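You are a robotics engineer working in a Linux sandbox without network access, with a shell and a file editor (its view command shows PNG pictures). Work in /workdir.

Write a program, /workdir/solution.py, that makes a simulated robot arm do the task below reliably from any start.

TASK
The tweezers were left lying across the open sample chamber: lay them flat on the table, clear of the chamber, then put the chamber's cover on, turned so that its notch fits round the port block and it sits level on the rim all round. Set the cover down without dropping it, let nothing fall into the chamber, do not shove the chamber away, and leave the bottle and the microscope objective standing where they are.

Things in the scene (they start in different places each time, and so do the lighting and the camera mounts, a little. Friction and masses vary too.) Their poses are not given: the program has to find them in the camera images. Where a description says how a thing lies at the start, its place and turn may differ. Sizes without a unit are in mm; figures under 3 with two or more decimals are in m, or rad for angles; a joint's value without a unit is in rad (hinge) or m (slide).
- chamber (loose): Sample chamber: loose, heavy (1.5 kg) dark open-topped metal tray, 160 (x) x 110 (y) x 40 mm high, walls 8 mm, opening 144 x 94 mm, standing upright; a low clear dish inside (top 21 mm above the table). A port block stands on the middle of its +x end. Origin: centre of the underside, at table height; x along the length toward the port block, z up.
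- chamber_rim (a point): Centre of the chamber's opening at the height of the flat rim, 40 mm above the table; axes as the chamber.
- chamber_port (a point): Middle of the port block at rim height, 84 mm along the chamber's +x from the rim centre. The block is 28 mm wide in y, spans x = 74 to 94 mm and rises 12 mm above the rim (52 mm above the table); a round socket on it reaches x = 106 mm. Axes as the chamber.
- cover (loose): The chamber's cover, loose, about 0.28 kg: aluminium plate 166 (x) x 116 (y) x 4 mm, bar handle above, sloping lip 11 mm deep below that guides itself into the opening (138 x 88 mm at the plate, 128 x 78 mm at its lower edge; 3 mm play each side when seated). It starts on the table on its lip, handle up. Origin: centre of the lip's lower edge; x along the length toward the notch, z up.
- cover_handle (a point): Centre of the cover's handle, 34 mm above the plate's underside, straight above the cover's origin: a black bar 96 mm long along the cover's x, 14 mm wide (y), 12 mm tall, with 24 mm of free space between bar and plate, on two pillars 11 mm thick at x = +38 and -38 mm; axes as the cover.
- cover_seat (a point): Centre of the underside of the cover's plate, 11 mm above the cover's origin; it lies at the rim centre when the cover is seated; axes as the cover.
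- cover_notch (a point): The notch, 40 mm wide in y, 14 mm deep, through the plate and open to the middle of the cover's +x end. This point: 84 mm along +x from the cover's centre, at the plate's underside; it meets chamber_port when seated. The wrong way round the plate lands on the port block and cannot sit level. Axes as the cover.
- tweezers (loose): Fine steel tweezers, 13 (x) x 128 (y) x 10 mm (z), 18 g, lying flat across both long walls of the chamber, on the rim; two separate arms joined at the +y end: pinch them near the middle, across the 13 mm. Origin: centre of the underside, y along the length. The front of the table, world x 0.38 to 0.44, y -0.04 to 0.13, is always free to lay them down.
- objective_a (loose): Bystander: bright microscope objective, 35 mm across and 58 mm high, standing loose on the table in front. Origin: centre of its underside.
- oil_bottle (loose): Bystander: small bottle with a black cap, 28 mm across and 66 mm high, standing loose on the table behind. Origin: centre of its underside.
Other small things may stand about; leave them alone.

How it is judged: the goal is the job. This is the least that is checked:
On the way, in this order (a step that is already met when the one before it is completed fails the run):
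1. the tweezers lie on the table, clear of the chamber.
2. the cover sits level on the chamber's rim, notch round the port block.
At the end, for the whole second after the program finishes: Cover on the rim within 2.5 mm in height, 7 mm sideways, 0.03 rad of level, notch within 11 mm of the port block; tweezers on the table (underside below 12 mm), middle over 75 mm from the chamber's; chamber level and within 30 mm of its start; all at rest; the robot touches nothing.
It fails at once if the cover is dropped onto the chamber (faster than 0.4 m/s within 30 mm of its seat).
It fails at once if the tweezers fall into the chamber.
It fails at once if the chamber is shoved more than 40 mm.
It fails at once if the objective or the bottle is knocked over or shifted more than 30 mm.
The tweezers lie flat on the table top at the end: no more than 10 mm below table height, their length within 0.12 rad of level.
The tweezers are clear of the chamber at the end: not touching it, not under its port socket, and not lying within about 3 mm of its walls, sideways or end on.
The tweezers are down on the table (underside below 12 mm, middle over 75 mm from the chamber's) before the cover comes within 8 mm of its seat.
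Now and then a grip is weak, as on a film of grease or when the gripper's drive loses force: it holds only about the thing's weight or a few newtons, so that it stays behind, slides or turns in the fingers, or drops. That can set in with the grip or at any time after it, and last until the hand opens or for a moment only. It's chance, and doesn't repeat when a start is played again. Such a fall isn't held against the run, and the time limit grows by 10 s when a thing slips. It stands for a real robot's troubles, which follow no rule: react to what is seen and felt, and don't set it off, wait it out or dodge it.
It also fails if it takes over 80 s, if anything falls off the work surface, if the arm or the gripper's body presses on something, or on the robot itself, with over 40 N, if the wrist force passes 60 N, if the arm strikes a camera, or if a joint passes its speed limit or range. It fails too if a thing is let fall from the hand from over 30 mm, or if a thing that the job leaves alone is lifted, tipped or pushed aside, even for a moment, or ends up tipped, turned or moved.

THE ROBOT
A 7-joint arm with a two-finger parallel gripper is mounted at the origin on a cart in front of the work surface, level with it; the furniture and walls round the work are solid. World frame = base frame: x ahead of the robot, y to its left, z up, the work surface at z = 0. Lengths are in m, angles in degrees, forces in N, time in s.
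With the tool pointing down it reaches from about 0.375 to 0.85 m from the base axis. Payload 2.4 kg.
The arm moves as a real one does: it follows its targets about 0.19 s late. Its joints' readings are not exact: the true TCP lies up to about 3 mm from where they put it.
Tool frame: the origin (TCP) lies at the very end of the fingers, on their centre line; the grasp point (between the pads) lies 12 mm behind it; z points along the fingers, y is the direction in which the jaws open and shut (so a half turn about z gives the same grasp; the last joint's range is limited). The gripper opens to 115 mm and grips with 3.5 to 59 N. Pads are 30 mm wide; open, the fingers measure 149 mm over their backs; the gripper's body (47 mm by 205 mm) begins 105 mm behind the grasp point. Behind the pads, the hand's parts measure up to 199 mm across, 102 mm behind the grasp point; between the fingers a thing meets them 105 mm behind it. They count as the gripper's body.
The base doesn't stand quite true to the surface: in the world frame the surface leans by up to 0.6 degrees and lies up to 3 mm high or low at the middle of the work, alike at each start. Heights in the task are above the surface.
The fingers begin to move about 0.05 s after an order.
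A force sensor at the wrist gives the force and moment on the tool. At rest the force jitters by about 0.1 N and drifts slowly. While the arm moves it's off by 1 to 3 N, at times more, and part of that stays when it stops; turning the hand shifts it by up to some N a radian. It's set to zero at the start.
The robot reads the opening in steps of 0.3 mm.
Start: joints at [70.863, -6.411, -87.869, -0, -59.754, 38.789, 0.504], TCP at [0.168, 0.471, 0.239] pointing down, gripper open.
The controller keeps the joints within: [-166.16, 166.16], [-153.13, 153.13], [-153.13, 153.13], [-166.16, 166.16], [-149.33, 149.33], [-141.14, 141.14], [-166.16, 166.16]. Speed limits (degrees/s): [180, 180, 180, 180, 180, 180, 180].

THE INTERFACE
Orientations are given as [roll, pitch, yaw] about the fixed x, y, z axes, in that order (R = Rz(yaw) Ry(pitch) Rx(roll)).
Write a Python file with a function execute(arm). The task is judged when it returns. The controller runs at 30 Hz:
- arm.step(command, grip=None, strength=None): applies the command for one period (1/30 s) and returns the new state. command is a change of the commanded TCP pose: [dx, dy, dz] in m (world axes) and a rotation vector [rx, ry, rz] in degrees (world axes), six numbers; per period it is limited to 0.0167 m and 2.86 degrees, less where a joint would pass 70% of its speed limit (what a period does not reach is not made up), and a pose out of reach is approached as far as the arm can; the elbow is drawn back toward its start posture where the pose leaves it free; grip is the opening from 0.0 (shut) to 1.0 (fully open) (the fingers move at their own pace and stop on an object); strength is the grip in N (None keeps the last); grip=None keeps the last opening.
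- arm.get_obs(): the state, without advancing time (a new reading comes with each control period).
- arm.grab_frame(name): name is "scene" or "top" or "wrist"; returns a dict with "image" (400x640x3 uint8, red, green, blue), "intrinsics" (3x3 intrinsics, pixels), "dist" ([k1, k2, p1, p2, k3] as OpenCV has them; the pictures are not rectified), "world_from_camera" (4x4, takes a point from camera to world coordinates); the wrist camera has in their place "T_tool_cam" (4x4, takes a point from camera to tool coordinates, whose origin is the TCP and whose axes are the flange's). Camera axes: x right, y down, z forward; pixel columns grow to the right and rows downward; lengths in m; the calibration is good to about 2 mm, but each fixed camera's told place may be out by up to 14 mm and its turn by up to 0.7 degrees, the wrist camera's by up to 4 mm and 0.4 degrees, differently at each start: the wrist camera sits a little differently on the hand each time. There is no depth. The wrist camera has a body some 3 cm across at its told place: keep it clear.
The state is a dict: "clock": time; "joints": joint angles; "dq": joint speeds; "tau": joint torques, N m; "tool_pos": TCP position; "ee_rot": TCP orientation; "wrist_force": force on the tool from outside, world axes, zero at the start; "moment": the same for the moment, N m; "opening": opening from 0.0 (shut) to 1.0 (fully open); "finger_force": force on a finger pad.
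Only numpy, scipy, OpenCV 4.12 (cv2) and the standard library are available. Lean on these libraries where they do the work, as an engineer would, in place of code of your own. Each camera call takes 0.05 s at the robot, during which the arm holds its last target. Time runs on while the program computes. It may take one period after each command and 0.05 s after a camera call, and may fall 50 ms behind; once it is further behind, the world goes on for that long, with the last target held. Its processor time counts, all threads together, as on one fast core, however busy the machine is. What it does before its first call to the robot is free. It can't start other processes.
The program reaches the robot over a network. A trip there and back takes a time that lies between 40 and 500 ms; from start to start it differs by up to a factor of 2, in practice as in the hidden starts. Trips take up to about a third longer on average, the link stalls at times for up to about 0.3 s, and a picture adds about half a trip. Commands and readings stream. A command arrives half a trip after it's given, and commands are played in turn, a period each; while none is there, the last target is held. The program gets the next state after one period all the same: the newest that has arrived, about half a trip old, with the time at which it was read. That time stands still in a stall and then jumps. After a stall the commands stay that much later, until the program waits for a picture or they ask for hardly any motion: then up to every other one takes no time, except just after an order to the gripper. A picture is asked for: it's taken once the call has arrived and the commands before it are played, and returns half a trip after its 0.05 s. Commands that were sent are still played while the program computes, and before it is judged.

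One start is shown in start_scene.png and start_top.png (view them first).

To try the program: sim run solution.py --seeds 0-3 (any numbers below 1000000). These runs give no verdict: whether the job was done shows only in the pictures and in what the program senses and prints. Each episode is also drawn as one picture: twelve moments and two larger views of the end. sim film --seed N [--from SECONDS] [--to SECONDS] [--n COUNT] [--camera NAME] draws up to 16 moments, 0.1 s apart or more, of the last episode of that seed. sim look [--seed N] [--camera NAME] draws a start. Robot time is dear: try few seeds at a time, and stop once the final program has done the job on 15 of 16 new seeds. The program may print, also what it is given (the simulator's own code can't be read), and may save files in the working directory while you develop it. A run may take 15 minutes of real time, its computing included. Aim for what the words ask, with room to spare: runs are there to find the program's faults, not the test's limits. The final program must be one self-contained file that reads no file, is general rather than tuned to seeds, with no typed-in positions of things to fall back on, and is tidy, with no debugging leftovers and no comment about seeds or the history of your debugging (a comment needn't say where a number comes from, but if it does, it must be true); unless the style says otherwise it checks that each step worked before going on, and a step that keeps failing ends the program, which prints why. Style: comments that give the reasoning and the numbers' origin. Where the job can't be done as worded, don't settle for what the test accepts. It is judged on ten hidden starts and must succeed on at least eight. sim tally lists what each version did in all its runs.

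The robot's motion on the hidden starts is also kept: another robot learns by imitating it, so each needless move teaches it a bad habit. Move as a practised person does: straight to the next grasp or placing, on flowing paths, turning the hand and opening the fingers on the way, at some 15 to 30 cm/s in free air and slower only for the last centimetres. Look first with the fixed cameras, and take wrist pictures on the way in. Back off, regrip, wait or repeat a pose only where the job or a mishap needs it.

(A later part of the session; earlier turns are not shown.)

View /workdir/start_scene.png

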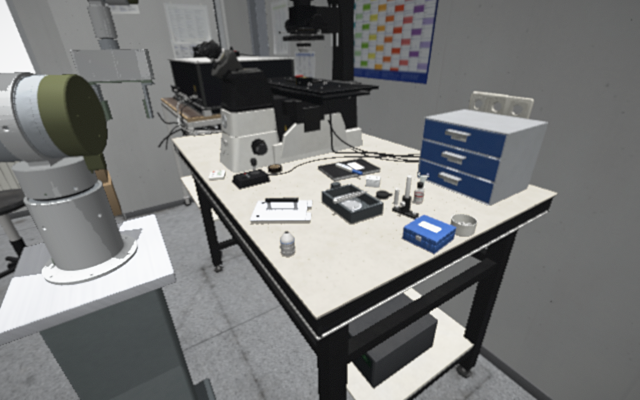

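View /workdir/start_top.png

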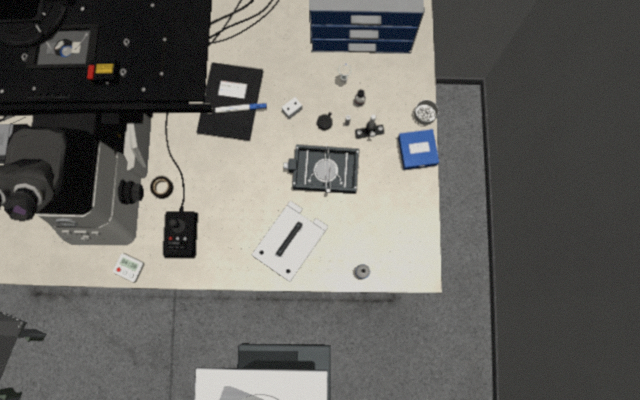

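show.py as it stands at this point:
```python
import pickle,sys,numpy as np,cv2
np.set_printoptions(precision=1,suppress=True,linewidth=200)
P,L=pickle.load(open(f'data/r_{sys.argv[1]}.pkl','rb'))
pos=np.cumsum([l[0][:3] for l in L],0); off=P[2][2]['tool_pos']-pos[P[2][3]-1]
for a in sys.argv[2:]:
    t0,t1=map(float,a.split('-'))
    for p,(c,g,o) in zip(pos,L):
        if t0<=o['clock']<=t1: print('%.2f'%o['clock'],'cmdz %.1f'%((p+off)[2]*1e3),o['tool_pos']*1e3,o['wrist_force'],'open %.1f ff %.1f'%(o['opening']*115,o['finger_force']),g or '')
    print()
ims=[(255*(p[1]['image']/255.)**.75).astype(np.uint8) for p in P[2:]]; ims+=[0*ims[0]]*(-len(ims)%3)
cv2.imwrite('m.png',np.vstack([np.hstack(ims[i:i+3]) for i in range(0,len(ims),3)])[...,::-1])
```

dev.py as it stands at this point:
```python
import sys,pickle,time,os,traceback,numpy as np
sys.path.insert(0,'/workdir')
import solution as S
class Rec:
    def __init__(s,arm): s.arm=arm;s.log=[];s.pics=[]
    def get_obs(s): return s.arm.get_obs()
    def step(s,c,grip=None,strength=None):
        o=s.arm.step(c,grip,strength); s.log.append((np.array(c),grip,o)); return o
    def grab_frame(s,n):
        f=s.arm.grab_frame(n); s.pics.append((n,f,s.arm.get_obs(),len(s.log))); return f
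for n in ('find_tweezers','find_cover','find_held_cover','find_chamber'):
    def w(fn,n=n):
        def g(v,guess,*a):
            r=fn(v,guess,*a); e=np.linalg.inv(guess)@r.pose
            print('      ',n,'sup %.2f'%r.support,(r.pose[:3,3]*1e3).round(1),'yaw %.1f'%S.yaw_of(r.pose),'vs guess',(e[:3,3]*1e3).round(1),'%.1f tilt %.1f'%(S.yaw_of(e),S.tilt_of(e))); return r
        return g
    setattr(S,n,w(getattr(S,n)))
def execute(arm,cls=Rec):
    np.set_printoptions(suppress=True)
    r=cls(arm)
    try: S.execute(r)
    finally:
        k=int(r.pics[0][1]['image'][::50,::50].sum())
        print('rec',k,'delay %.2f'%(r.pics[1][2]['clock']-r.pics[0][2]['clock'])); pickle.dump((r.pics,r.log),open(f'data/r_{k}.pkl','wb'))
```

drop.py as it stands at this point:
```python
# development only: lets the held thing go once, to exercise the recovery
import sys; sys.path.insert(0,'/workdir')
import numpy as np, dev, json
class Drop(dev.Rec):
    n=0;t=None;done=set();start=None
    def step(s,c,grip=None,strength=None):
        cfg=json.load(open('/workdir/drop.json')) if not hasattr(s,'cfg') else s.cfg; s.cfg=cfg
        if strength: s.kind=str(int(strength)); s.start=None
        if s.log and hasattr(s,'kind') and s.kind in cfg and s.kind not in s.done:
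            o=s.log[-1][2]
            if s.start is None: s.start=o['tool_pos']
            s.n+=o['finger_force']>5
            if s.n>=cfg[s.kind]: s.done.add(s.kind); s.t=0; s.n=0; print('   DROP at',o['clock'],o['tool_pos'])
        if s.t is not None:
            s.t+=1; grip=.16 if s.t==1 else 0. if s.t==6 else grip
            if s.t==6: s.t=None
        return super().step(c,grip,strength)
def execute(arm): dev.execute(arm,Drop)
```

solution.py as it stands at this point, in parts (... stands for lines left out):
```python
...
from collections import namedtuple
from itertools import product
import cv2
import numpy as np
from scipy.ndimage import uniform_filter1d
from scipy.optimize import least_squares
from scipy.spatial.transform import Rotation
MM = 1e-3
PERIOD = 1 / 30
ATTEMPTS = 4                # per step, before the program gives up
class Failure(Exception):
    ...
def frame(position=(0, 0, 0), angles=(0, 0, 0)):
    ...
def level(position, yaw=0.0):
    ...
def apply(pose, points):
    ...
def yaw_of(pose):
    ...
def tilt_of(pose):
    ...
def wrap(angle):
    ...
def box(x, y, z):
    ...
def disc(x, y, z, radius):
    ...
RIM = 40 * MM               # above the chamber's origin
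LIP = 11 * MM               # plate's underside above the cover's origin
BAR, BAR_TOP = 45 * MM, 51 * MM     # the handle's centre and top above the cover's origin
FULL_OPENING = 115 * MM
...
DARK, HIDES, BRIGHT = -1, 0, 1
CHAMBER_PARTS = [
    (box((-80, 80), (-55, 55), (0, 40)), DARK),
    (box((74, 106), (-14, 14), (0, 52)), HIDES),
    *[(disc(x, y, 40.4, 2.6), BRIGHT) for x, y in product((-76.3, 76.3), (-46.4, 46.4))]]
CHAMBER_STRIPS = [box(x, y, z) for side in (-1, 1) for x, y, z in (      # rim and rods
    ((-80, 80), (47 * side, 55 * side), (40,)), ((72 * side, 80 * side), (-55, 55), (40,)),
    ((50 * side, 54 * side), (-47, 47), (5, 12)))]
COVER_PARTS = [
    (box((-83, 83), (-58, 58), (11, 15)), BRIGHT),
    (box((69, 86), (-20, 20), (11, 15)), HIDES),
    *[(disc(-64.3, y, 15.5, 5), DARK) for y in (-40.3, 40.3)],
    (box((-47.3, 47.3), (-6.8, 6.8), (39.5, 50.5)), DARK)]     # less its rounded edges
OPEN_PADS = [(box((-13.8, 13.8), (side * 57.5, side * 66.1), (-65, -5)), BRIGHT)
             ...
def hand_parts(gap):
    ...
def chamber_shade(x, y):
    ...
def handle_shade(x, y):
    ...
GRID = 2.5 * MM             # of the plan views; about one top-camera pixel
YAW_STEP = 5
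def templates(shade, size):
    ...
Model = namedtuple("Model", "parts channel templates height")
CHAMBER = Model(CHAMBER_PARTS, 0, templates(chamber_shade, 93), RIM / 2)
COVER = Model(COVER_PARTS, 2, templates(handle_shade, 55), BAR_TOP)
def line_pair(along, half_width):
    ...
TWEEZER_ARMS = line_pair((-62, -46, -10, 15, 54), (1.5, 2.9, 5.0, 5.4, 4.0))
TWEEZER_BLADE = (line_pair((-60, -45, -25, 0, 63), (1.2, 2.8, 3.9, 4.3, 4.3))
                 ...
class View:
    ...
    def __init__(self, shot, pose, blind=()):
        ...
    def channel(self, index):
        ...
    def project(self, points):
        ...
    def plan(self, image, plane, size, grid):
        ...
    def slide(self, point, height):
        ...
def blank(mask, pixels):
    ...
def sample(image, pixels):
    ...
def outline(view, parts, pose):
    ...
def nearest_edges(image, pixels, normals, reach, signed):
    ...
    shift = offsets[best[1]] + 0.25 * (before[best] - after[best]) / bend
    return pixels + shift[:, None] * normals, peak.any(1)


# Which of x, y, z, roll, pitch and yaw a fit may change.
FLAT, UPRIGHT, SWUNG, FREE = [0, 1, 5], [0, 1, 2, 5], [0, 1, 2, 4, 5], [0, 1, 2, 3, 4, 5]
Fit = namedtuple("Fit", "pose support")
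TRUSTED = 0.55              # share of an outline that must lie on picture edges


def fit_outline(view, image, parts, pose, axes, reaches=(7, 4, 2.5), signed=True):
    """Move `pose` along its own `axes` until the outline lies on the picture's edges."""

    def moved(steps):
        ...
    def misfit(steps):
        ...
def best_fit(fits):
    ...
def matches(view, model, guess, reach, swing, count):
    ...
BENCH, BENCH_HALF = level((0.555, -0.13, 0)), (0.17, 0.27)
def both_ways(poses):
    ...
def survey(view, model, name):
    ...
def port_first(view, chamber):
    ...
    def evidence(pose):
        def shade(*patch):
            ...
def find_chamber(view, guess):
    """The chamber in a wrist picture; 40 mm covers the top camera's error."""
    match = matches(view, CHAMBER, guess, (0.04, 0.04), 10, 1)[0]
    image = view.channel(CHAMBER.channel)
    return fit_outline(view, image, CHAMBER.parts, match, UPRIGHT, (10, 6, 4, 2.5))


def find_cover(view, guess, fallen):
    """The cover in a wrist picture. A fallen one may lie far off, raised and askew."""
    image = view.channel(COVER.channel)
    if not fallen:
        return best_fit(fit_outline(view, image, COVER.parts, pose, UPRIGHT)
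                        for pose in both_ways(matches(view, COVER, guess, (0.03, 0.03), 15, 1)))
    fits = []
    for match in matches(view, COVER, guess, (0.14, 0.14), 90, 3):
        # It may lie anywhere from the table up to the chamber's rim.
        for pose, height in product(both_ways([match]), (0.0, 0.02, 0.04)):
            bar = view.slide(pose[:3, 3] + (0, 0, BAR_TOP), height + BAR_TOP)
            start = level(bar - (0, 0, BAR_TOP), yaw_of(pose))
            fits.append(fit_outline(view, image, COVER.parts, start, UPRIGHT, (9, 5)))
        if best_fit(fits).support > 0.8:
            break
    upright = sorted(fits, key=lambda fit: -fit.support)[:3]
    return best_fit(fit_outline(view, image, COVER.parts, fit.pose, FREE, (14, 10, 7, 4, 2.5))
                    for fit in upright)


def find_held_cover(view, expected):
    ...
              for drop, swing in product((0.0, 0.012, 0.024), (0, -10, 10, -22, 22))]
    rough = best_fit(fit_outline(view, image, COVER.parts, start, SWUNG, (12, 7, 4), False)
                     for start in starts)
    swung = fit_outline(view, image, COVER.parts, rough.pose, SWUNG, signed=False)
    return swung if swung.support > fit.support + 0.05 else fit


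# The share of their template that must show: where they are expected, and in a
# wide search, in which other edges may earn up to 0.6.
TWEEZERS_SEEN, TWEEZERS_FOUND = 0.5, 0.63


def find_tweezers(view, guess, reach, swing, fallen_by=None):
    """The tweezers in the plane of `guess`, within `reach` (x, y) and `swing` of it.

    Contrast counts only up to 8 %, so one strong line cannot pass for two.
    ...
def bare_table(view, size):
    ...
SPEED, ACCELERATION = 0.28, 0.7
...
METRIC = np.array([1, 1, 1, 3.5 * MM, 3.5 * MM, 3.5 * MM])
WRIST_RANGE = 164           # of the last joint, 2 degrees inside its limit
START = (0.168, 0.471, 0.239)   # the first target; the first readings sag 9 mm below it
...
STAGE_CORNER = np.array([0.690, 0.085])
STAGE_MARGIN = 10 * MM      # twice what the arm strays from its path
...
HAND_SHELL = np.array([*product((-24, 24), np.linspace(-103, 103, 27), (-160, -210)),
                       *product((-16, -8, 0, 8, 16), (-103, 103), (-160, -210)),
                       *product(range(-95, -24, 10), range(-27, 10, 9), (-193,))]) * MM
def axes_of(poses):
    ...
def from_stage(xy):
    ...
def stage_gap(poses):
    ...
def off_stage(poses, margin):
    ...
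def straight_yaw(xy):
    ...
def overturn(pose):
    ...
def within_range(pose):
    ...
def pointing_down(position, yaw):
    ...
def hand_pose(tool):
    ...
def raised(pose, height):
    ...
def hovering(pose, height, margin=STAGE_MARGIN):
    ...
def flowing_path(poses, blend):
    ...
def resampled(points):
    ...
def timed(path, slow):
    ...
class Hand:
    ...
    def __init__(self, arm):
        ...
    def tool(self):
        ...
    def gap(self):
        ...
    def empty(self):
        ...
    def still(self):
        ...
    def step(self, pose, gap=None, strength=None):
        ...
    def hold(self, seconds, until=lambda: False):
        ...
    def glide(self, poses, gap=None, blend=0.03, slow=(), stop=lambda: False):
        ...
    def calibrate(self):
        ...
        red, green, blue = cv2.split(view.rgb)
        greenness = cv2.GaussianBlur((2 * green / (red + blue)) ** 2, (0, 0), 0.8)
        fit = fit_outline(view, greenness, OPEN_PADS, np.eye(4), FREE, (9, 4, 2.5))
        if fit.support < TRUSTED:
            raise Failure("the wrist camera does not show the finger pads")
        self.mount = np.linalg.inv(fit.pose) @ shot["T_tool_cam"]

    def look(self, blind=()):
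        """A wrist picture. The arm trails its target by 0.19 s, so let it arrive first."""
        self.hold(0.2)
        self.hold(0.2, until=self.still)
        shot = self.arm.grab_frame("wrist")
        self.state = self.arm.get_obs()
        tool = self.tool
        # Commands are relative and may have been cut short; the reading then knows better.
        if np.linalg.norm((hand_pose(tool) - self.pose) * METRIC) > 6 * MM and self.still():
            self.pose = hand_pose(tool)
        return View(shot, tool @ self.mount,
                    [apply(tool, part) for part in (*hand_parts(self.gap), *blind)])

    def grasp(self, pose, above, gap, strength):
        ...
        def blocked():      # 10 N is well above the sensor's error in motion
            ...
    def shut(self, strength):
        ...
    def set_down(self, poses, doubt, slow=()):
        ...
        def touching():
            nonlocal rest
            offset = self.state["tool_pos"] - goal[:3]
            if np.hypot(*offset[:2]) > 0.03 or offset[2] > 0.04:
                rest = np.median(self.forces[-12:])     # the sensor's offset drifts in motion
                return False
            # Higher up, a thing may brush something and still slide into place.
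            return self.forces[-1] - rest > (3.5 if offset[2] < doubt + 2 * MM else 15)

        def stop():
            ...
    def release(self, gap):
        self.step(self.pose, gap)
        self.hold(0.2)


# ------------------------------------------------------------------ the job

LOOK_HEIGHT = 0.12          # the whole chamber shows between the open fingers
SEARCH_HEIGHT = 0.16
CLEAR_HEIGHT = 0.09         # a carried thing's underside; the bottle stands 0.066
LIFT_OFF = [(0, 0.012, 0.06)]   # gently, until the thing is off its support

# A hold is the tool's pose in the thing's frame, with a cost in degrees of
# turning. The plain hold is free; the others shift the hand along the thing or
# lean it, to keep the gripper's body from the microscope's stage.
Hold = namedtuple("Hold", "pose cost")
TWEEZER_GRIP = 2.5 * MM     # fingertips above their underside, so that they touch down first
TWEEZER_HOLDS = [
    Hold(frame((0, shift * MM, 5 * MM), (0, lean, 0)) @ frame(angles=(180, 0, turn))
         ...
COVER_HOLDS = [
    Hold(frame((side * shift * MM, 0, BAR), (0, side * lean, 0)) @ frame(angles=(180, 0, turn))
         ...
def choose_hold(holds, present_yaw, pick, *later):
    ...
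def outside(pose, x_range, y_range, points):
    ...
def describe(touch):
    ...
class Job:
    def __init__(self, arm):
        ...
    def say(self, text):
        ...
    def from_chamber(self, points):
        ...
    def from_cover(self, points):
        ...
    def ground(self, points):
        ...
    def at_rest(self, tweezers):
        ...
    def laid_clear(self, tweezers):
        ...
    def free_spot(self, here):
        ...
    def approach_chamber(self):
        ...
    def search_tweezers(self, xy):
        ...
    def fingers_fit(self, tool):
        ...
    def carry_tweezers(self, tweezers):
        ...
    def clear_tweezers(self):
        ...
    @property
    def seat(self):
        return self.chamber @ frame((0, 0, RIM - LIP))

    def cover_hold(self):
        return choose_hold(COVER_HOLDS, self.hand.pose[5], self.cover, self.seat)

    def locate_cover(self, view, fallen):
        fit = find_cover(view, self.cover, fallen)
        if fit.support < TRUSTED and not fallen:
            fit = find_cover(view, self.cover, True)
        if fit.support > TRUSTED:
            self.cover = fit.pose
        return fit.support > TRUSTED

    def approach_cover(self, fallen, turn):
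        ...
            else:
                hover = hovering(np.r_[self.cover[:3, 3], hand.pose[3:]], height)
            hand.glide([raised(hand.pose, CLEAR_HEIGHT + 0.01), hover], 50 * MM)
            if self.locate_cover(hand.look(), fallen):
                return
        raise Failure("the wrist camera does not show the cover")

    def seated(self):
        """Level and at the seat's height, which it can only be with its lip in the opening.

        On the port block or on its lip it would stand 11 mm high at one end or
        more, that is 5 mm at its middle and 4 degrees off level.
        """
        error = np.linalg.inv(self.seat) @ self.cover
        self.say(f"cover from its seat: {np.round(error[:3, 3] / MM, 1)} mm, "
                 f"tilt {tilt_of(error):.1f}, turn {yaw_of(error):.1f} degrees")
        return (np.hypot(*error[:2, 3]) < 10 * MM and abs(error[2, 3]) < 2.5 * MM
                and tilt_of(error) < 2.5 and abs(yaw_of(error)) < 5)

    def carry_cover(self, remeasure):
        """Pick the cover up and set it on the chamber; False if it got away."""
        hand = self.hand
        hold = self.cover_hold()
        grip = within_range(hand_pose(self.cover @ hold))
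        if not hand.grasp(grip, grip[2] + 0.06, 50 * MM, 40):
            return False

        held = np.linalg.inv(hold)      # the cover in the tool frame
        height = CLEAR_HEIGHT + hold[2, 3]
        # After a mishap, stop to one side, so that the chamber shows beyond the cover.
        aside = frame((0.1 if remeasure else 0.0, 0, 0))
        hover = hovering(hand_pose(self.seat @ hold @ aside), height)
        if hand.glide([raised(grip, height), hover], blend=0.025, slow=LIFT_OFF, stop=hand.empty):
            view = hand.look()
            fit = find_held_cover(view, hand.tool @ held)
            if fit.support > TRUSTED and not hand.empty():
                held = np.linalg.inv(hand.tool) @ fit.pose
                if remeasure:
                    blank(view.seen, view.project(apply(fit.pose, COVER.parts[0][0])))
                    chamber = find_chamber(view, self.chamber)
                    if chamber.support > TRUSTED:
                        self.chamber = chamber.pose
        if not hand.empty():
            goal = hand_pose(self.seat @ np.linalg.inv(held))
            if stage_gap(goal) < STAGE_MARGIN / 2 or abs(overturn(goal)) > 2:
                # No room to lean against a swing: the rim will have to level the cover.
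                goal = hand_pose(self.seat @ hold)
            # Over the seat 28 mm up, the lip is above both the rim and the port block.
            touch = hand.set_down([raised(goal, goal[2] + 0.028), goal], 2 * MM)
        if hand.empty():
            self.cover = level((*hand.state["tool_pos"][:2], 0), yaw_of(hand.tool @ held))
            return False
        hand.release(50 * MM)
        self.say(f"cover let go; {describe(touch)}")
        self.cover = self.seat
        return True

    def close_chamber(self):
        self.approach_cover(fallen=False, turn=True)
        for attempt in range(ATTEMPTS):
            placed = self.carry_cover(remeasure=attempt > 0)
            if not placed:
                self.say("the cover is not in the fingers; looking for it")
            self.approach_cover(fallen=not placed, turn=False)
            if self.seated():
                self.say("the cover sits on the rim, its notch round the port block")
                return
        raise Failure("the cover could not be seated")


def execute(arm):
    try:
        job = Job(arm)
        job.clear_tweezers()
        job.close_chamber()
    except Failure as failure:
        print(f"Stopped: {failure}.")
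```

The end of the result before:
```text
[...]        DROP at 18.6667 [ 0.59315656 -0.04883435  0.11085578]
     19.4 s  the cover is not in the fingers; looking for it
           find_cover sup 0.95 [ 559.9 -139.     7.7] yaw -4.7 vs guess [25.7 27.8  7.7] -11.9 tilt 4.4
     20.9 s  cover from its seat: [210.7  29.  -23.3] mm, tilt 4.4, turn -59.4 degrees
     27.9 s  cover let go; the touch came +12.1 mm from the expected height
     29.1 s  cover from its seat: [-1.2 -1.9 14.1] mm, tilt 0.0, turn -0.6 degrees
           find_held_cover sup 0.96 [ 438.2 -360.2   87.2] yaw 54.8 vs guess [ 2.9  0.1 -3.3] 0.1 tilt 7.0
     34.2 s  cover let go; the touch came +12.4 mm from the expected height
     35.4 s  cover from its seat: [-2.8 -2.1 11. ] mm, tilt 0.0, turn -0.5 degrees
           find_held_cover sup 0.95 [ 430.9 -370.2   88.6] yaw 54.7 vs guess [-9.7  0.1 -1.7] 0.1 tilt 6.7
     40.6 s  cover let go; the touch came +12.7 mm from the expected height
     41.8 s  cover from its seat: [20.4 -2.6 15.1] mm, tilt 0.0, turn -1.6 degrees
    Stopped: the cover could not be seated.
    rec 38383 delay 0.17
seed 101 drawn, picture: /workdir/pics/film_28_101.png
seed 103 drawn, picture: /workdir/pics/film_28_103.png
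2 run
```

```bash
cd /workdir; cp data/r_38383.pkl keep/r_103drop.pkl; python3 show.py 38383 26.8-28.0 | cut -c1-90
```

View /workdir/m.png

```text
26.82 cmdz 91.1 [ 425.  -377.8  103.9] [-1.2 -0.6 -1.3] open 13.4 ff 40.0 
26.85 cmdz 89.4 [ 429.6 -371.8  102.5] [-1.4 -1.4 -2.8] open 13.4 ff 40.0 
26.88 cmdz 87.7 [ 433.2 -367.1  101.5] [-0.8 -1.3 -2.4] open 13.4 ff 40.0 
26.92 cmdz 86.1 [ 439.5 -358.9   99.6] [ 1.3  0.7 -3.4] open 13.4 ff 40.0 
26.95 cmdz 84.4 [ 444.6 -352.    97.9] [ 0.9  0.5 -3.1] open 13.4 ff 40.0 
26.98 cmdz 82.7 [ 449.6 -344.8   96.2] [ 0.5 -0.2 -1.9] open 13.4 ff 40.0 
27.02 cmdz 80.9 [ 454.5 -337.5   94.6] [ 0.1 -0.1 -2.8] open 13.4 ff 40.0 
27.05 cmdz 79.1 [ 459.1 -330.7   93.4] [-0.2  0.4 -4.2] open 13.4 ff 40.0 
27.08 cmdz 77.4 [ 463.8 -324.5   92.4] [ 0.7  0.6 -4.5] open 13.4 ff 40.0 
27.12 cmdz 75.7 [ 468.5 -318.6   91.7] [ 0.3 -0.  -2.1] open 13.4 ff 40.0 
27.14 cmdz 74.0 [ 472.  -314.5   91.1] [ 0.8  1.3 -2.1] open 13.4 ff 40.0 
27.18 cmdz 72.3 [ 476.4 -309.3   90.1] [ 1.1  0.1 -1. ] open 13.4 ff 40.0 
27.21 cmdz 70.5 [ 480.2 -304.4   88.7] [ 1.  -0.8 -1.4] open 13.4 ff 40.0 
27.25 cmdz 68.7 [ 483.9 -299.    86.5] [-0.1 -1.1 -2.4] open 13.4 ff 40.0 
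27.28 cmdz 66.7 [ 486.1 -295.2   84.5] [ 0.5  1.  -2.1] open 13.4 ff 40.0 
27.31 cmdz 64.8 [ 487.5 -292.8   82.9] [ 0.5  0.1 -1.3] open 13.4 ff 40.0 
27.35 cmdz 62.8 [ 489.4 -289.5   80.1] [ 1.6  1.6 -3.1] open 13.4 ff 40.0 
27.38 cmdz 60.8 [ 490.5 -287.5   78. ] [ 0.1  0.5 -3.3] open 13.4 ff 40.0 
27.42 cmdz 58.9 [ 491.4 -285.8   75.9] [ 0.   0.3 -3. ] open 13.4 ff 40.0 
27.45 cmdz 57.3 [ 492.1 -284.6   73.9] [ 0.1  0.8 -2.6] open 13.4 ff 40.0 
27.48 cmdz 56.0 [ 492.6 -283.9   72.4] [-0.6  0.1 -2.5] open 13.4 ff 40.0 
27.52 cmdz 55.0 [ 493.3 -283.    69.9] [-0.6  0.5 -2.6] open 13.4 ff 40.0 
27.55 cmdz 54.3 [ 493.7 -282.5   67.9] [-0.8  0.2 -3.1] open 13.4 ff 40.0 
27.58 cmdz 53.8 [ 493.9 -282.1   65.9] [-1.3  0.5 -3.1] open 13.4 ff 40.0 
27.62 cmdz 53.3 [ 493.8 -282.4   65.3] [-4.4 -0.3 14.4] open 13.4 ff 40.0 
27.65 cmdz 66.5 [ 494.4 -282.6   65.3] [-4.1  0.9 15.9] open 13.4 ff 40.0 
27.68 cmdz 66.5 [ 494.6 -282.9   65. ] [-7.5 -1.  27. ] open 13.4 ff 40.0 
27.72 cmdz 66.5 [ 495.  -283.1   64.9] [-6.9  0.  28.4] open 13.4 ff 40.0 
27.75 cmdz 66.5 [ 495.1 -283.4   64.6] [-8.4 -0.7 31.2] open 13.4 ff 40.0 0.43478260869565
27.78 cmdz 66.5 [ 495.4 -283.9   64.1] [-8.4 -2.5 30.7] open 13.4 ff 39.9 
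27.82 cmdz 66.5 [ 495.6 -284.2   63.7] [-7.2 -3.  31.3] open 13.4 ff 39.9 
27.84 cmdz 66.5 [ 495.6 -284.2   63.7] [-7.3 -1.9 29. ] open 13.4 ff 39.9 
27.88 cmdz 66.5 [ 495.7 -284.1   63.9] [-7.5 -2.7 28. ] open 13.4 ff 39.9 
27.92 cmdz 66.5 [ 497.5 -283.5   62.2] [ 4.9 -2.1  0.1] open 15.4 ff 0.0 
27.95 cmdz 66.5 [ 495.  -281.5   59.7] [-0.8 -0.4 -2.1] open 18.6 ff 0.8 
27.98 cmdz 67.0 [ 492.8 -280.    58.7] [-2.3  2.2 -3.6] open 21.9 ff 0.0
```

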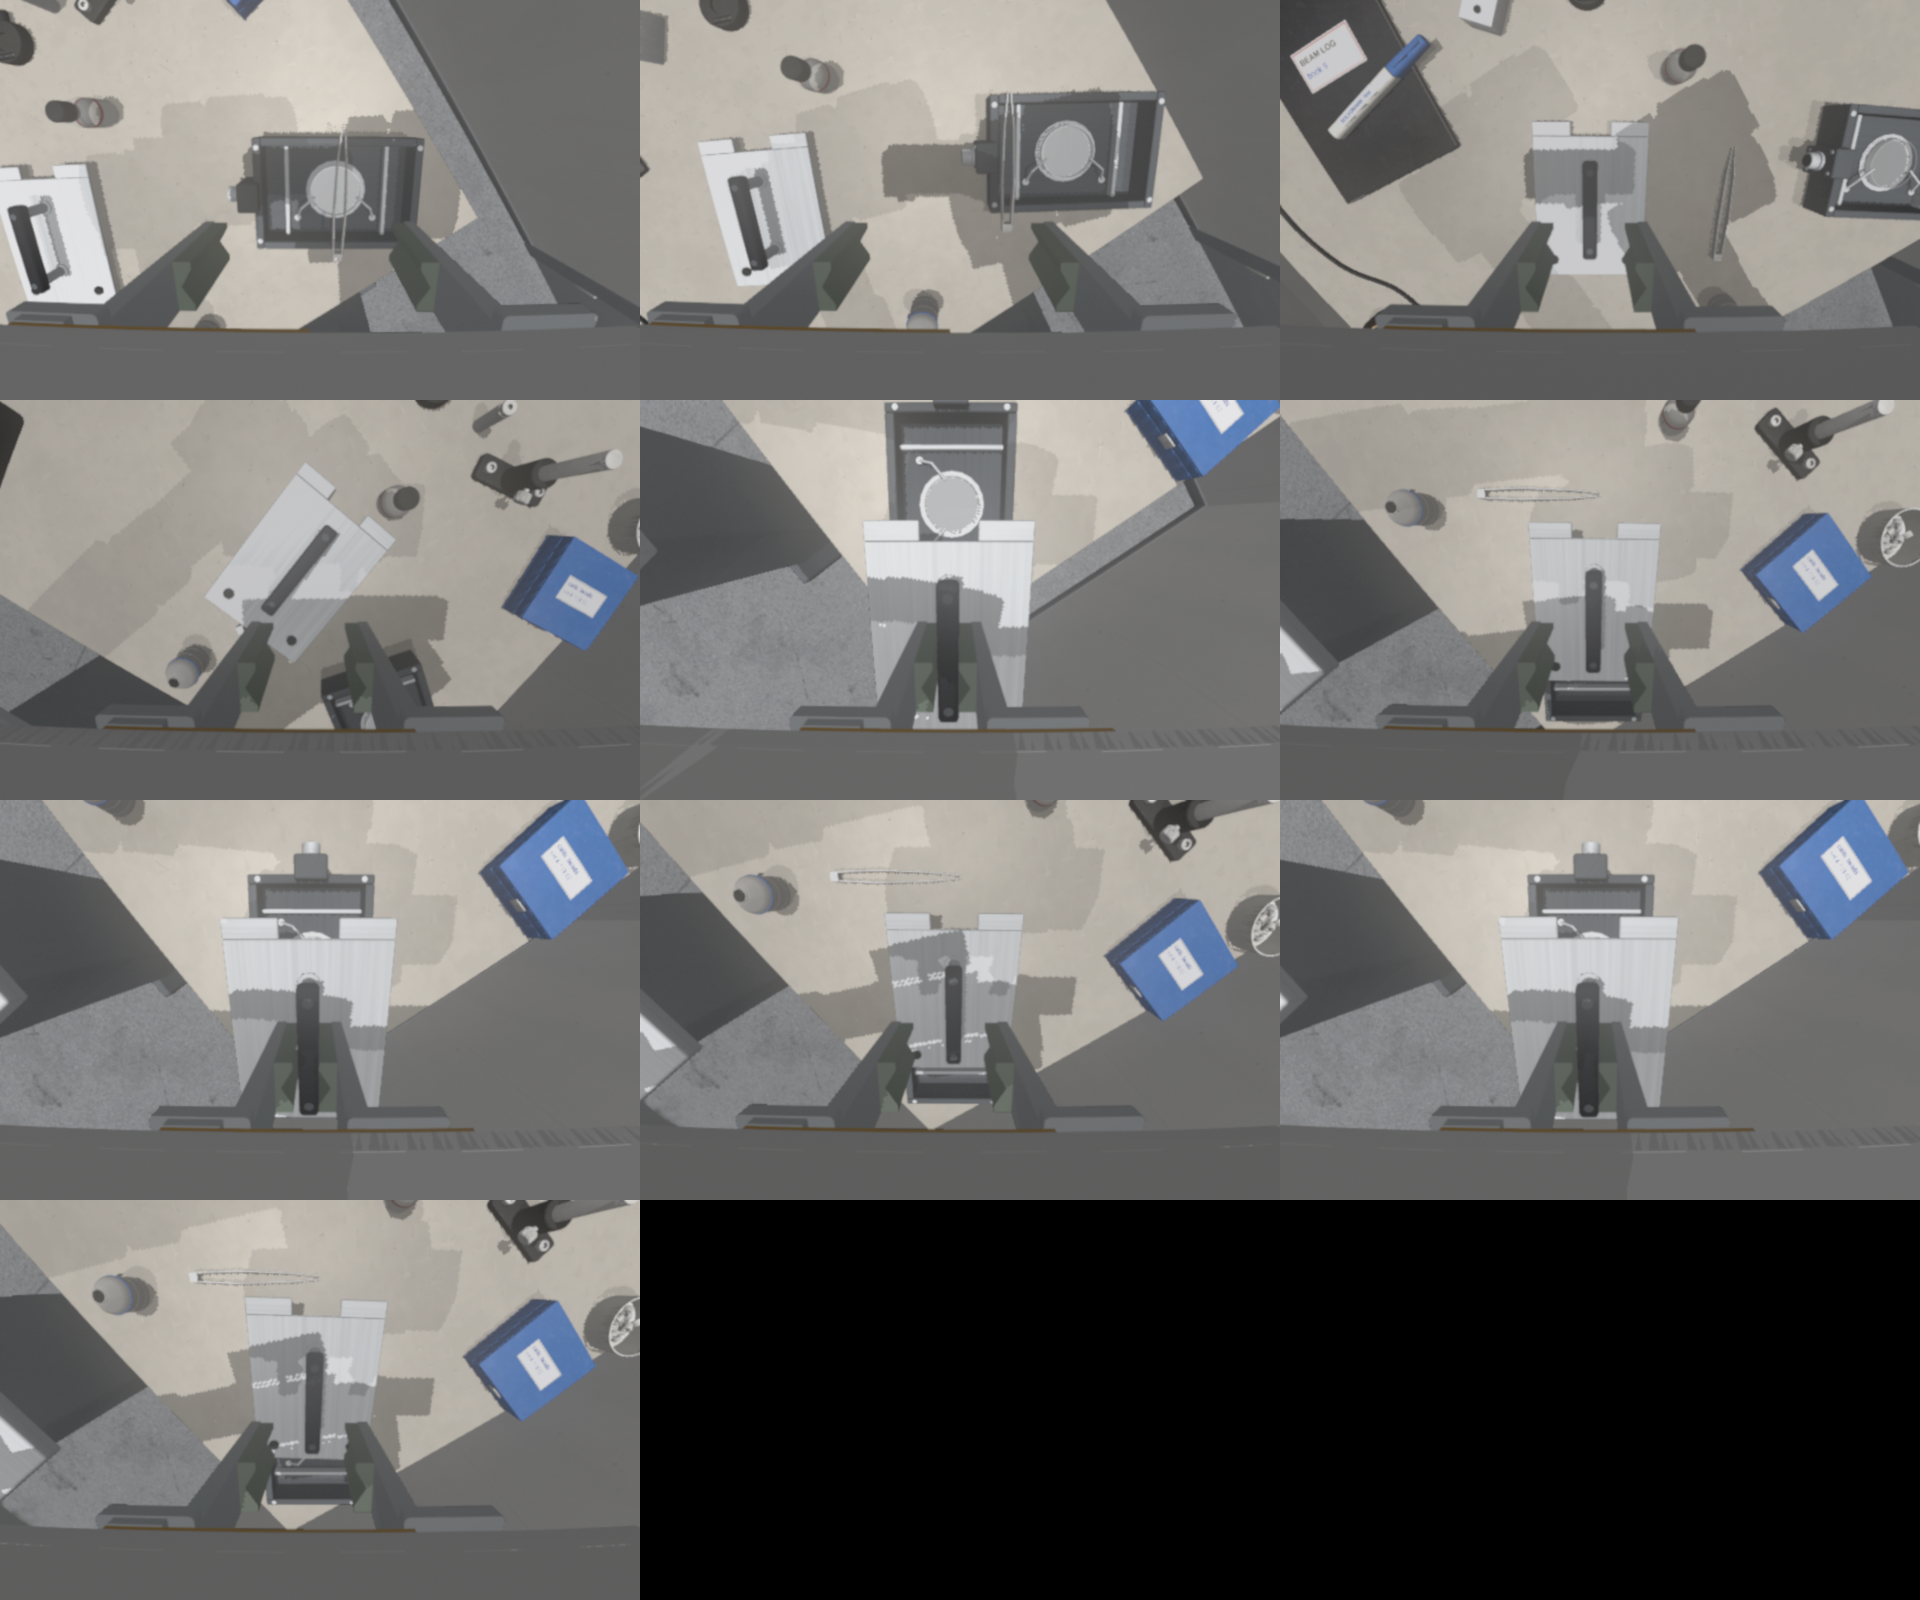

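```bash
cd /workdir; python3 - <<'E'
s=open('solution.py').read()
def rep(a,b):
    global s
    assert s.count(a)==1,a
    s=s.replace(a,b)
def between(a,b,new):
    global s
    i=s.index(a);j=s.index(b,i); s=s[:i]+new+s[j:]
between("def find_cover(","TWEEZERS_SEEN, TW".replace("TWEEZERS_SEEN, TW","# The share of their template"),'''def refind_chamber(view, known):
    """The chamber, half hidden by the held cover, if it was bumped up to some 15 mm."""
    image = view.channel(CHAMBER.channel)
    starts = [known @ level((x, y, 0)) for x, y in product((0, -0.009, 0.009), repeat=2)]
    return best_fit(fit_outline(view, image, CHAMBER.parts, start, FLAT) for start in starts)


def about_bar(cover, drop, roll, pitch):
    """`cover` lowered by `drop` and tipped about the centre of its handle."""
    return cover @ frame((0, 0, BAR - drop), (roll, pitch, 0)) @ frame((0, 0, -BAR))


def find_cover(view, guess):
    """The cover in a wrist picture, standing level within 30 mm of `guess`."""
    image = view.channel(COVER.channel)
    return best_fit(fit_outline(view, image, COVER.parts, pose, UPRIGHT)
                    for pose in both_ways(matches(view, COVER, guess, (0.03, 0.03), 15, 1)))


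def find_fallen_cover(view, guess):
    """The cover after a mishap: farther off, at any turn, perhaps raised and askew."""
    image = view.channel(COVER.channel)
    best = Fit(guess, 0.0)
    for match in matches(view, COVER, guess, (0.14, 0.14), 90, 3):
        # It may lie anywhere from the table up to the chamber's rim, or half on each.
        bars = [view.slide(match[:3, 3] + (0, 0, BAR_TOP), height + BAR_TOP)
                for height in (0.0, 0.02, 0.04)]
        flat = both_ways([level(bar - (0, 0, BAR_TOP), yaw_of(match)) for bar in bars])
        upright = best_fit(fit_outline(view, image, COVER.parts, pose, UPRIGHT) for pose in flat)
        best = best_fit([best, upright])
        if best.support > 0.9:
            break
        tips = ((0, 0), (18, 0), (-18, 0), (0, 14), (0, -14))
        rough = best_fit(fit_outline(view, image, COVER.parts, about_bar(pose, 0, *tip), FREE,
                                     (14, 9, 5, 3)) for pose, tip in product(flat[2:], tips))
        best = best_fit([best, fit_outline(view, image, COVER.parts, rough.pose, FREE)])
        if best.support > GOOD:
            break
    return best


def find_held_cover(view, expected):
    """The cover in the fingers, where it can slide down and swing about the jaws' axis.

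    In the hand's shadow the plate may be darker than the table far below it, so
    edges of either sign count.
    """
    image = view.channel(COVER.channel)
    fit = fit_outline(view, image, COVER.parts, expected, UPRIGHT, signed=False)
    if fit.support > GOOD:
        return fit
    starts = [about_bar(expected, drop, 0, swing)
              for drop, swing in product((0.0, 0.012, 0.024), (0, -10, 10, -22, 22))]
    rough = best_fit(fit_outline(view, image, COVER.parts, start, SWUNG, (12, 7, 4), signed=False)
                     for start in starts)
    swung = fit_outline(view, image, COVER.parts, rough.pose, SWUNG, signed=False)
    return swung if swung.support > fit.support + 0.05 else fit


''')
rep("TRUSTED = 0.55              # share of an outline that must lie on picture edges","# Shares of an outline that lie on picture edges. Right poses gave 0.75 to 1 in\n# trials; a fit that is GOOD ends the search, and one below TRUSTED is not used.\nTRUSTED, GOOD = 0.55, 0.8")
rep("doubt + 2 * MM else 15)","doubt + 2 * MM else 10)")
between("    def locate_cover(","    def seated(",'''    def approach_cover(self, turn, fallen=False):
        """Go over the cover, with the hand turned to grip it if `turn`, and measure it."""
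        hand = self.hand
        for height in np.array([0, 0.04, 0.08]) + LOOK_HEIGHT:      # higher sees farther
            if turn:    # the top camera, once corrected, leaves 8 mm of doubt
                hover = hovering(hand_pose(self.cover @ self.cover_hold()), height,
                                 STAGE_MARGIN + 8 * MM)
            else:
                hover = hovering(np.r_[self.cover[:3, 3], hand.pose[3:]], height + 0.015)
            hand.glide([raised(hand.pose, CLEAR_HEIGHT + 0.01), hover], 50 * MM)
            view = hand.look()
            fit = Fit(self.cover, 0.0) if fallen else find_cover(view, self.cover)
            if fit.support < GOOD:
                fit = best_fit([fit, find_fallen_cover(view, self.cover)])
            if fit.support > TRUSTED:
                self.cover = fit.pose
                return
        raise Failure("the wrist camera does not show the cover")

''')
between("    def carry_cover(","        if not hand.empty():\n            goal",'''    def carry_cover(self):
        """Pick the cover up and set it on the chamber; False if it got away."""
        hand = self.hand
        hold = self.cover_hold()
        grip = within_range(hand_pose(self.cover @ hold))
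        if not hand.grasp(grip, grip[2] + 0.06, 50 * MM, 40):
            return False

        held = np.linalg.inv(hold)      # the cover in the tool frame
        height = max(CLEAR_HEIGHT + hold[2, 3], grip[2] + 0.05)
        # A cover that has lain on the chamber may have moved it. Then stop to one
        # side, so that the chamber shows beyond the cover, and measure it again.
        bumped = self.cover[2, 3] - self.chamber[2, 3] > 0.012
        hover = hovering(hand_pose(self.seat @ hold @ frame((0.07 * bumped, 0, 0))), height)
        if hand.glide([raised(grip, height), hover], blend=0.025, slow=LIFT_OFF, stop=hand.empty):
            view = hand.look()
            fit = find_held_cover(view, hand.tool @ held)
            if fit.support > TRUSTED:
                held = np.linalg.inv(hand.tool) @ fit.pose
            if bumped:
                blank(view.seen, view.project(apply(hand.tool @ held, COVER.parts[0][0])))
                fit = refind_chamber(view, self.chamber)
                if fit.support > GOOD:
                    self.chamber = fit.pose
''')
between("    def close_chamber(","def execute",'''    def close_chamber(self):
        self.approach_cover(turn=True)
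        for _ in range(ATTEMPTS):
            placed = self.carry_cover()
            if not placed:
                self.say("the cover is not in the fingers; looking for it")
            self.approach_cover(turn=False, fallen=not placed)
            if self.seated():
                self.say("the cover sits on the rim, its notch round the port block")
                return
        raise Failure("the cover could not be seated")


''')
rep("def look(self, blind=()):","def look(self):")
rep('''        return View(shot, tool @ self.mount,
                    [apply(tool, part) for part in (*hand_parts(self.gap), *blind)])''','''        return View(shot, tool @ self.mount, [apply(tool, part) for part in hand_parts(self.gap)])''')
rep("SEARCH_HEIGHT = 0.16\n","")
open('solution.py','w').write(s)
E
sed -i "s/'find_held_cover','find_chamber')/'find_held_cover','find_chamber','find_fallen_cover','refind_chamber')/; s/r=fn(v,guess,\*a)/r=fn(v,guess,*a)/" dev.py
sed -i 's/if s.n>=cfg\[s.kind\]:/if s.n>=cfg[s.kind] or (s.kind=="40" and s.n>20 and np.linalg.norm(o["tool_pos"][:2]-s.ch)<cfg["near"]):/; s/        if strength: s.kind=str(int(strength)); s.start=None/        if strength: s.kind=str(int(strength)); s.start=None; s.ch=getattr(s,"ch",s.log[-1][2]["tool_pos"][:2])/' drop.py
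echo '{"10":20,"40":300,"near":0.11}' > drop.json; sim run drop.py --seeds 103,106,102
```

```text
seed 103: ran (30.42 s, 1.89 s of it while the program computed)
  peaks (forces smoothed over 0.04 s; joint_speed as a share of its limit): {'wrist_N': 14.94, 'joint_speed': 0.42}
  printed:
           find_chamber sup 0.94 [ 461.6 -327.6    2. ] yaw 54.7 vs guess [-23.8 -12.6   2. ] 0.1 tilt 0.0
      4.9 s  chamber found, outline 94%
           find_tweezers sup 0.86 [ 456.6 -327.6   42. ] yaw 52.7 vs guess [-2.9  4.1  0. ] -2.0 tilt 0.0
       DROP at 7.3583 [ 0.45524973 -0.3267831   0.05912446]
      7.9 s  the tweezers are not where they should be; looking for them
           find_tweezers sup 0.77 [ 468.8 -306.4   20. ] yaw 54.0 vs guess [-29.4 -54.1   0. ] 54.0 tilt 0.0
           find_tweezers sup 0.82 [ 472.  -303.8   42. ] yaw 54.0 vs guess [0. 2. 0.] 0.0 tilt 0.0
           find_tweezers sup 0.82 [ 472.3 -303.9   42. ] yaw 54.0 vs guess [1. 1. 0.] 0.0 tilt 0.0
           find_tweezers sup 0.81 [ 471.8 -303.4   42. ] yaw 54.0 vs guess [2. 1. 0.] 0.0 tilt 0.0
           find_tweezers sup 0.80 [ 472.1 -303.5   42. ] yaw 54.0 vs guess [3. 0. 0.] 0.0 tilt 0.0
     13.8 s  tweezers let go; the touch came +5.0 mm from the expected height
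     13.8 s  the tweezers lie on the table, clear of the chamber
           find_cover sup 0.98 [598.7 -36.7   4.2] yaw -33.2 vs guess [-0.7  0.8  2.2] -0.2 tilt 0.0
       DROP at 19.6333 [ 0.50697417 -0.23612444  0.1174874 ]
           find_held_cover sup 0.94 [ 471.9 -318.3   42.4] yaw 55.8 vs guess [ 13.1  -3.1 -47.3] 1.1 tilt 8.7
     20.7 s  the cover is not in the fingers; looking for it
           find_fallen_cover sup 0.96 [ 471.9 -318.1   42.7] yaw 55.7 vs guess [13.2 -3.2 42.7] -0.0 tilt 8.8
     22.0 s  cover from its seat: [13.7 -2.8 11.7] mm, tilt 8.8, turn 1.1 degrees
           find_held_cover sup 0.95 [ 421.4 -383.    92.7] yaw 54.8 vs guess [1.  0.  0.6] 0.1 tilt 0.0
           refind_chamber sup 1.00 [ 461.1 -328.4    2. ] yaw 54.5 vs guess [-0.9  0.   0. ] -0.1 tilt 0.0
     27.8 s  cover let go; the touch came -0.6 mm from the expected height
           find_cover sup 0.98 [ 460.9 -329.9   30.3] yaw 54.4 vs guess [-1.4 -0.8 -0.6] -0.2 tilt 0.0
     29.0 s  cover from its seat: [-1.4 -0.8 -0.6] mm, tilt 0.0, turn -0.2 degrees
     29.0 s  the cover sits on the rim, its notch round the port block
    rec 38383 delay 0.17
seed 106: ran (36.42 s, 3.56 s of it while the program computed)
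  peaks (forces smoothed over 0.04 s; joint_speed as a share of its limit): {'wrist_N': 15.68, 'joint_speed': 0.47}
  printed:
           find_chamber sup 0.99 [ 528.4 -212.9    2.8] yaw 36.9 vs guess [4.5 3.  2.8] 0.5 tilt 0.0
      4.5 s  chamber found, outline 99%
           find_tweezers sup 0.86 [ 511.5 -221.    42.8] yaw 50.9 vs guess [-18.4   3.6   0. ] 14.0 tilt 0.0
       DROP at 6.825 [ 0.51016585 -0.22200515  0.06667695]
      7.3 s  the tweezers are not where they should be; looking for them
           find_tweezers sup 0.82 [ 501.1 -242.5   20. ] yaw 48.0 vs guess [44.5 42.   0. ] 48.0 tilt 0.0
           find_tweezers sup 0.87 [ 492.9 -239.9   42.8] yaw 48.0 vs guess [-0.  4.  0.] 0.0 tilt 0.0
           find_tweezers sup 0.88 [ 493.4 -240.6   42.8] yaw 48.0 vs guess [-1.  4.  0.] 0.0 tilt 0.0
           find_tweezers sup 0.87 [ 493.1 -240.7   42.8] yaw 48.0 vs guess [-2.  5.  0.] 0.0 tilt 0.0
           find_tweezers sup 0.85 [ 492.9 -240.8   42.8] yaw 48.0 vs guess [-3.  6.  0.] 0.0 tilt 0.0
     13.4 s  tweezers let go; the touch came -0.4 mm from the expected height
     13.4 s  the tweezers lie on the table, clear of the chamber
           find_cover sup 0.98 [562.1   1.    4.2] yaw -44.0 vs guess [-3.6  0.3  1.4] 0.4 tilt 0.0
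       DROP at 20.8167 [ 0.54649977 -0.11842681  0.11856235]
           find_held_cover sup 0.60 [ 524.3 -213.1   91. ] yaw 34.1 vs guess [-4.3  2.2  0.6] -2.8 tilt 6.6
     21.9 s  the cover is not in the fingers; looking for it
           find_fallen_cover sup 0.74 [ 532.4 -190.    45.9] yaw 28.8 vs guess [15.3 16.5 45.9] -5.4 tilt 22.3
     23.0 s  cover from its seat: [16.9 15.9 14.1] mm, tilt 22.3, turn -8.1 degrees
     27.2 s  the cover is not in the fingers; looking for it
           find_fallen_cover sup 0.89 [ 532.2 -192.    46.3] yaw 28.6 vs guess [ 9.   9.1 46.3] -0.3 tilt 19.7
     28.2 s  cover from its seat: [15.5 14.4 14.6] mm, tilt 19.7, turn -8.3 degrees
           find_held_cover sup 0.88 [ 472.6 -254.2   95. ] yaw 36.7 vs guess [0.6 0.5 0.6] -0.2 tilt 0.0
           refind_chamber sup 1.00 [ 526.3 -211.2    2.8] yaw 36.6 vs guess [-0.7  2.6  0. ] -0.3 tilt 0.0
     33.9 s  cover let go; the touch came +0.5 mm from the expected height
           find_cover sup 0.87 [ 527. -213.   32.] yaw 36.7 vs guess [-0.5 -1.9  0.2] 0.1 tilt 0.0
     35.0 s  cover from its seat: [-0.5 -1.9  0.2] mm, tilt 0.0, turn 0.1 degrees
     35.0 s  the cover sits on the rim, its notch round the port block
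    rec 38693 delay 0.17
seed 102: ran (33.15 s, 2.85 s of it while the program computed)
  peaks (forces smoothed over 0.04 s; joint_speed as a share of its limit): {'wrist_N': 18.23, 'joint_speed': 0.57}
  printed:
           find_chamber sup 0.97 [469.1  32.9   3.8] yaw 34.5 vs guess [-19.2  -3.1   3.8] -0.3 tilt 0.0
      3.6 s  chamber found, outline 97%
           find_tweezers sup 0.84 [460.3  26.2  43.8] yaw 42.5 vs guess [-11.   -0.5   0. ] 8.0 tilt 0.0
       DROP at 6.025 [0.45987128 0.0257205  0.06277332]
      6.7 s  the tweezers are not where they should be; looking for them
           find_tweezers sup 0.85 [482.9  25.7  20. ] yaw 44.0 vs guess [-105.2   48.5    0. ] 44.0 tilt 0.0
           find_tweezers sup 0.87 [484.1  26.9  35. ] yaw 45.9 vs guess [-0.1  3.   0. ] 2.0 tilt 0.0
           find_tweezers sup 0.85 [486.   26.   35.7] yaw 45.9 vs guess [-0.1  2.   0. ] 2.0 tilt 0.0
           find_tweezers sup 0.88 [485.2  26.4  35.3] yaw 45.9 vs guess [-1.1  4.  -0. ] 2.0 tilt 0.0
           find_tweezers sup 0.82 [484.4  28.7  43.8] yaw 44.0 vs guess [2. 3. 0.] -0.0 tilt 0.0
     13.4 s  tweezers let go; the touch came +1.0 mm from the expected height
     13.4 s  the tweezers lie on the table, clear of the chamber
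           find_cover sup 0.88 [ 525.2 -170.5    2.3] yaw -153.5 vs guess [ 3.1 -4.  -1.4] -0.1 tilt 0.0
       DROP at 20.2667 [ 0.5014504  -0.07562714  0.11883037]
     20.9 s  the cover is not in the fingers; looking for it
           find_fallen_cover sup 0.80 [511.6 -86.5  23.1] yaw 104.9 vs guess [-54.9 -23.6  23.1] 16.9 tilt 18.3
     22.0 s  cover from its seat: [ -32.6 -122.4   -9.6] mm, tilt 18.3, turn 70.4 degrees
           find_held_cover sup 0.84 [526.9  73.4  91.2] yaw 34.4 vs guess [1.2 0.9 1. ] 0.0 tilt 0.0
           refind_chamber sup 0.90 [468.9  35.1   3.8] yaw 34.6 vs guess [1.1 2.  0. ] 0.1 tilt 0.0
     30.6 s  cover let go; the touch came +1.7 mm from the expected height
           find_cover sup 0.95 [471.9  35.1  32.8] yaw 34.5 vs guess [ 2.5 -1.7  0.1] -0.1 tilt 0.0
     31.8 s  cover from its seat: [ 2.5 -1.7  0.1] mm, tilt 0.0, turn -0.1 degrees
     31.8 s  the cover sits on the rim, its notch round the port block
    rec 38842 delay 0.19
seed 102 drawn, picture: /workdir/pics/film_31_102.png
seed 103 drawn, picture: /workdir/pics/film_31_103.png
seed 106 drawn, picture: /workdir/pics/film_31_106.png
3 run
```

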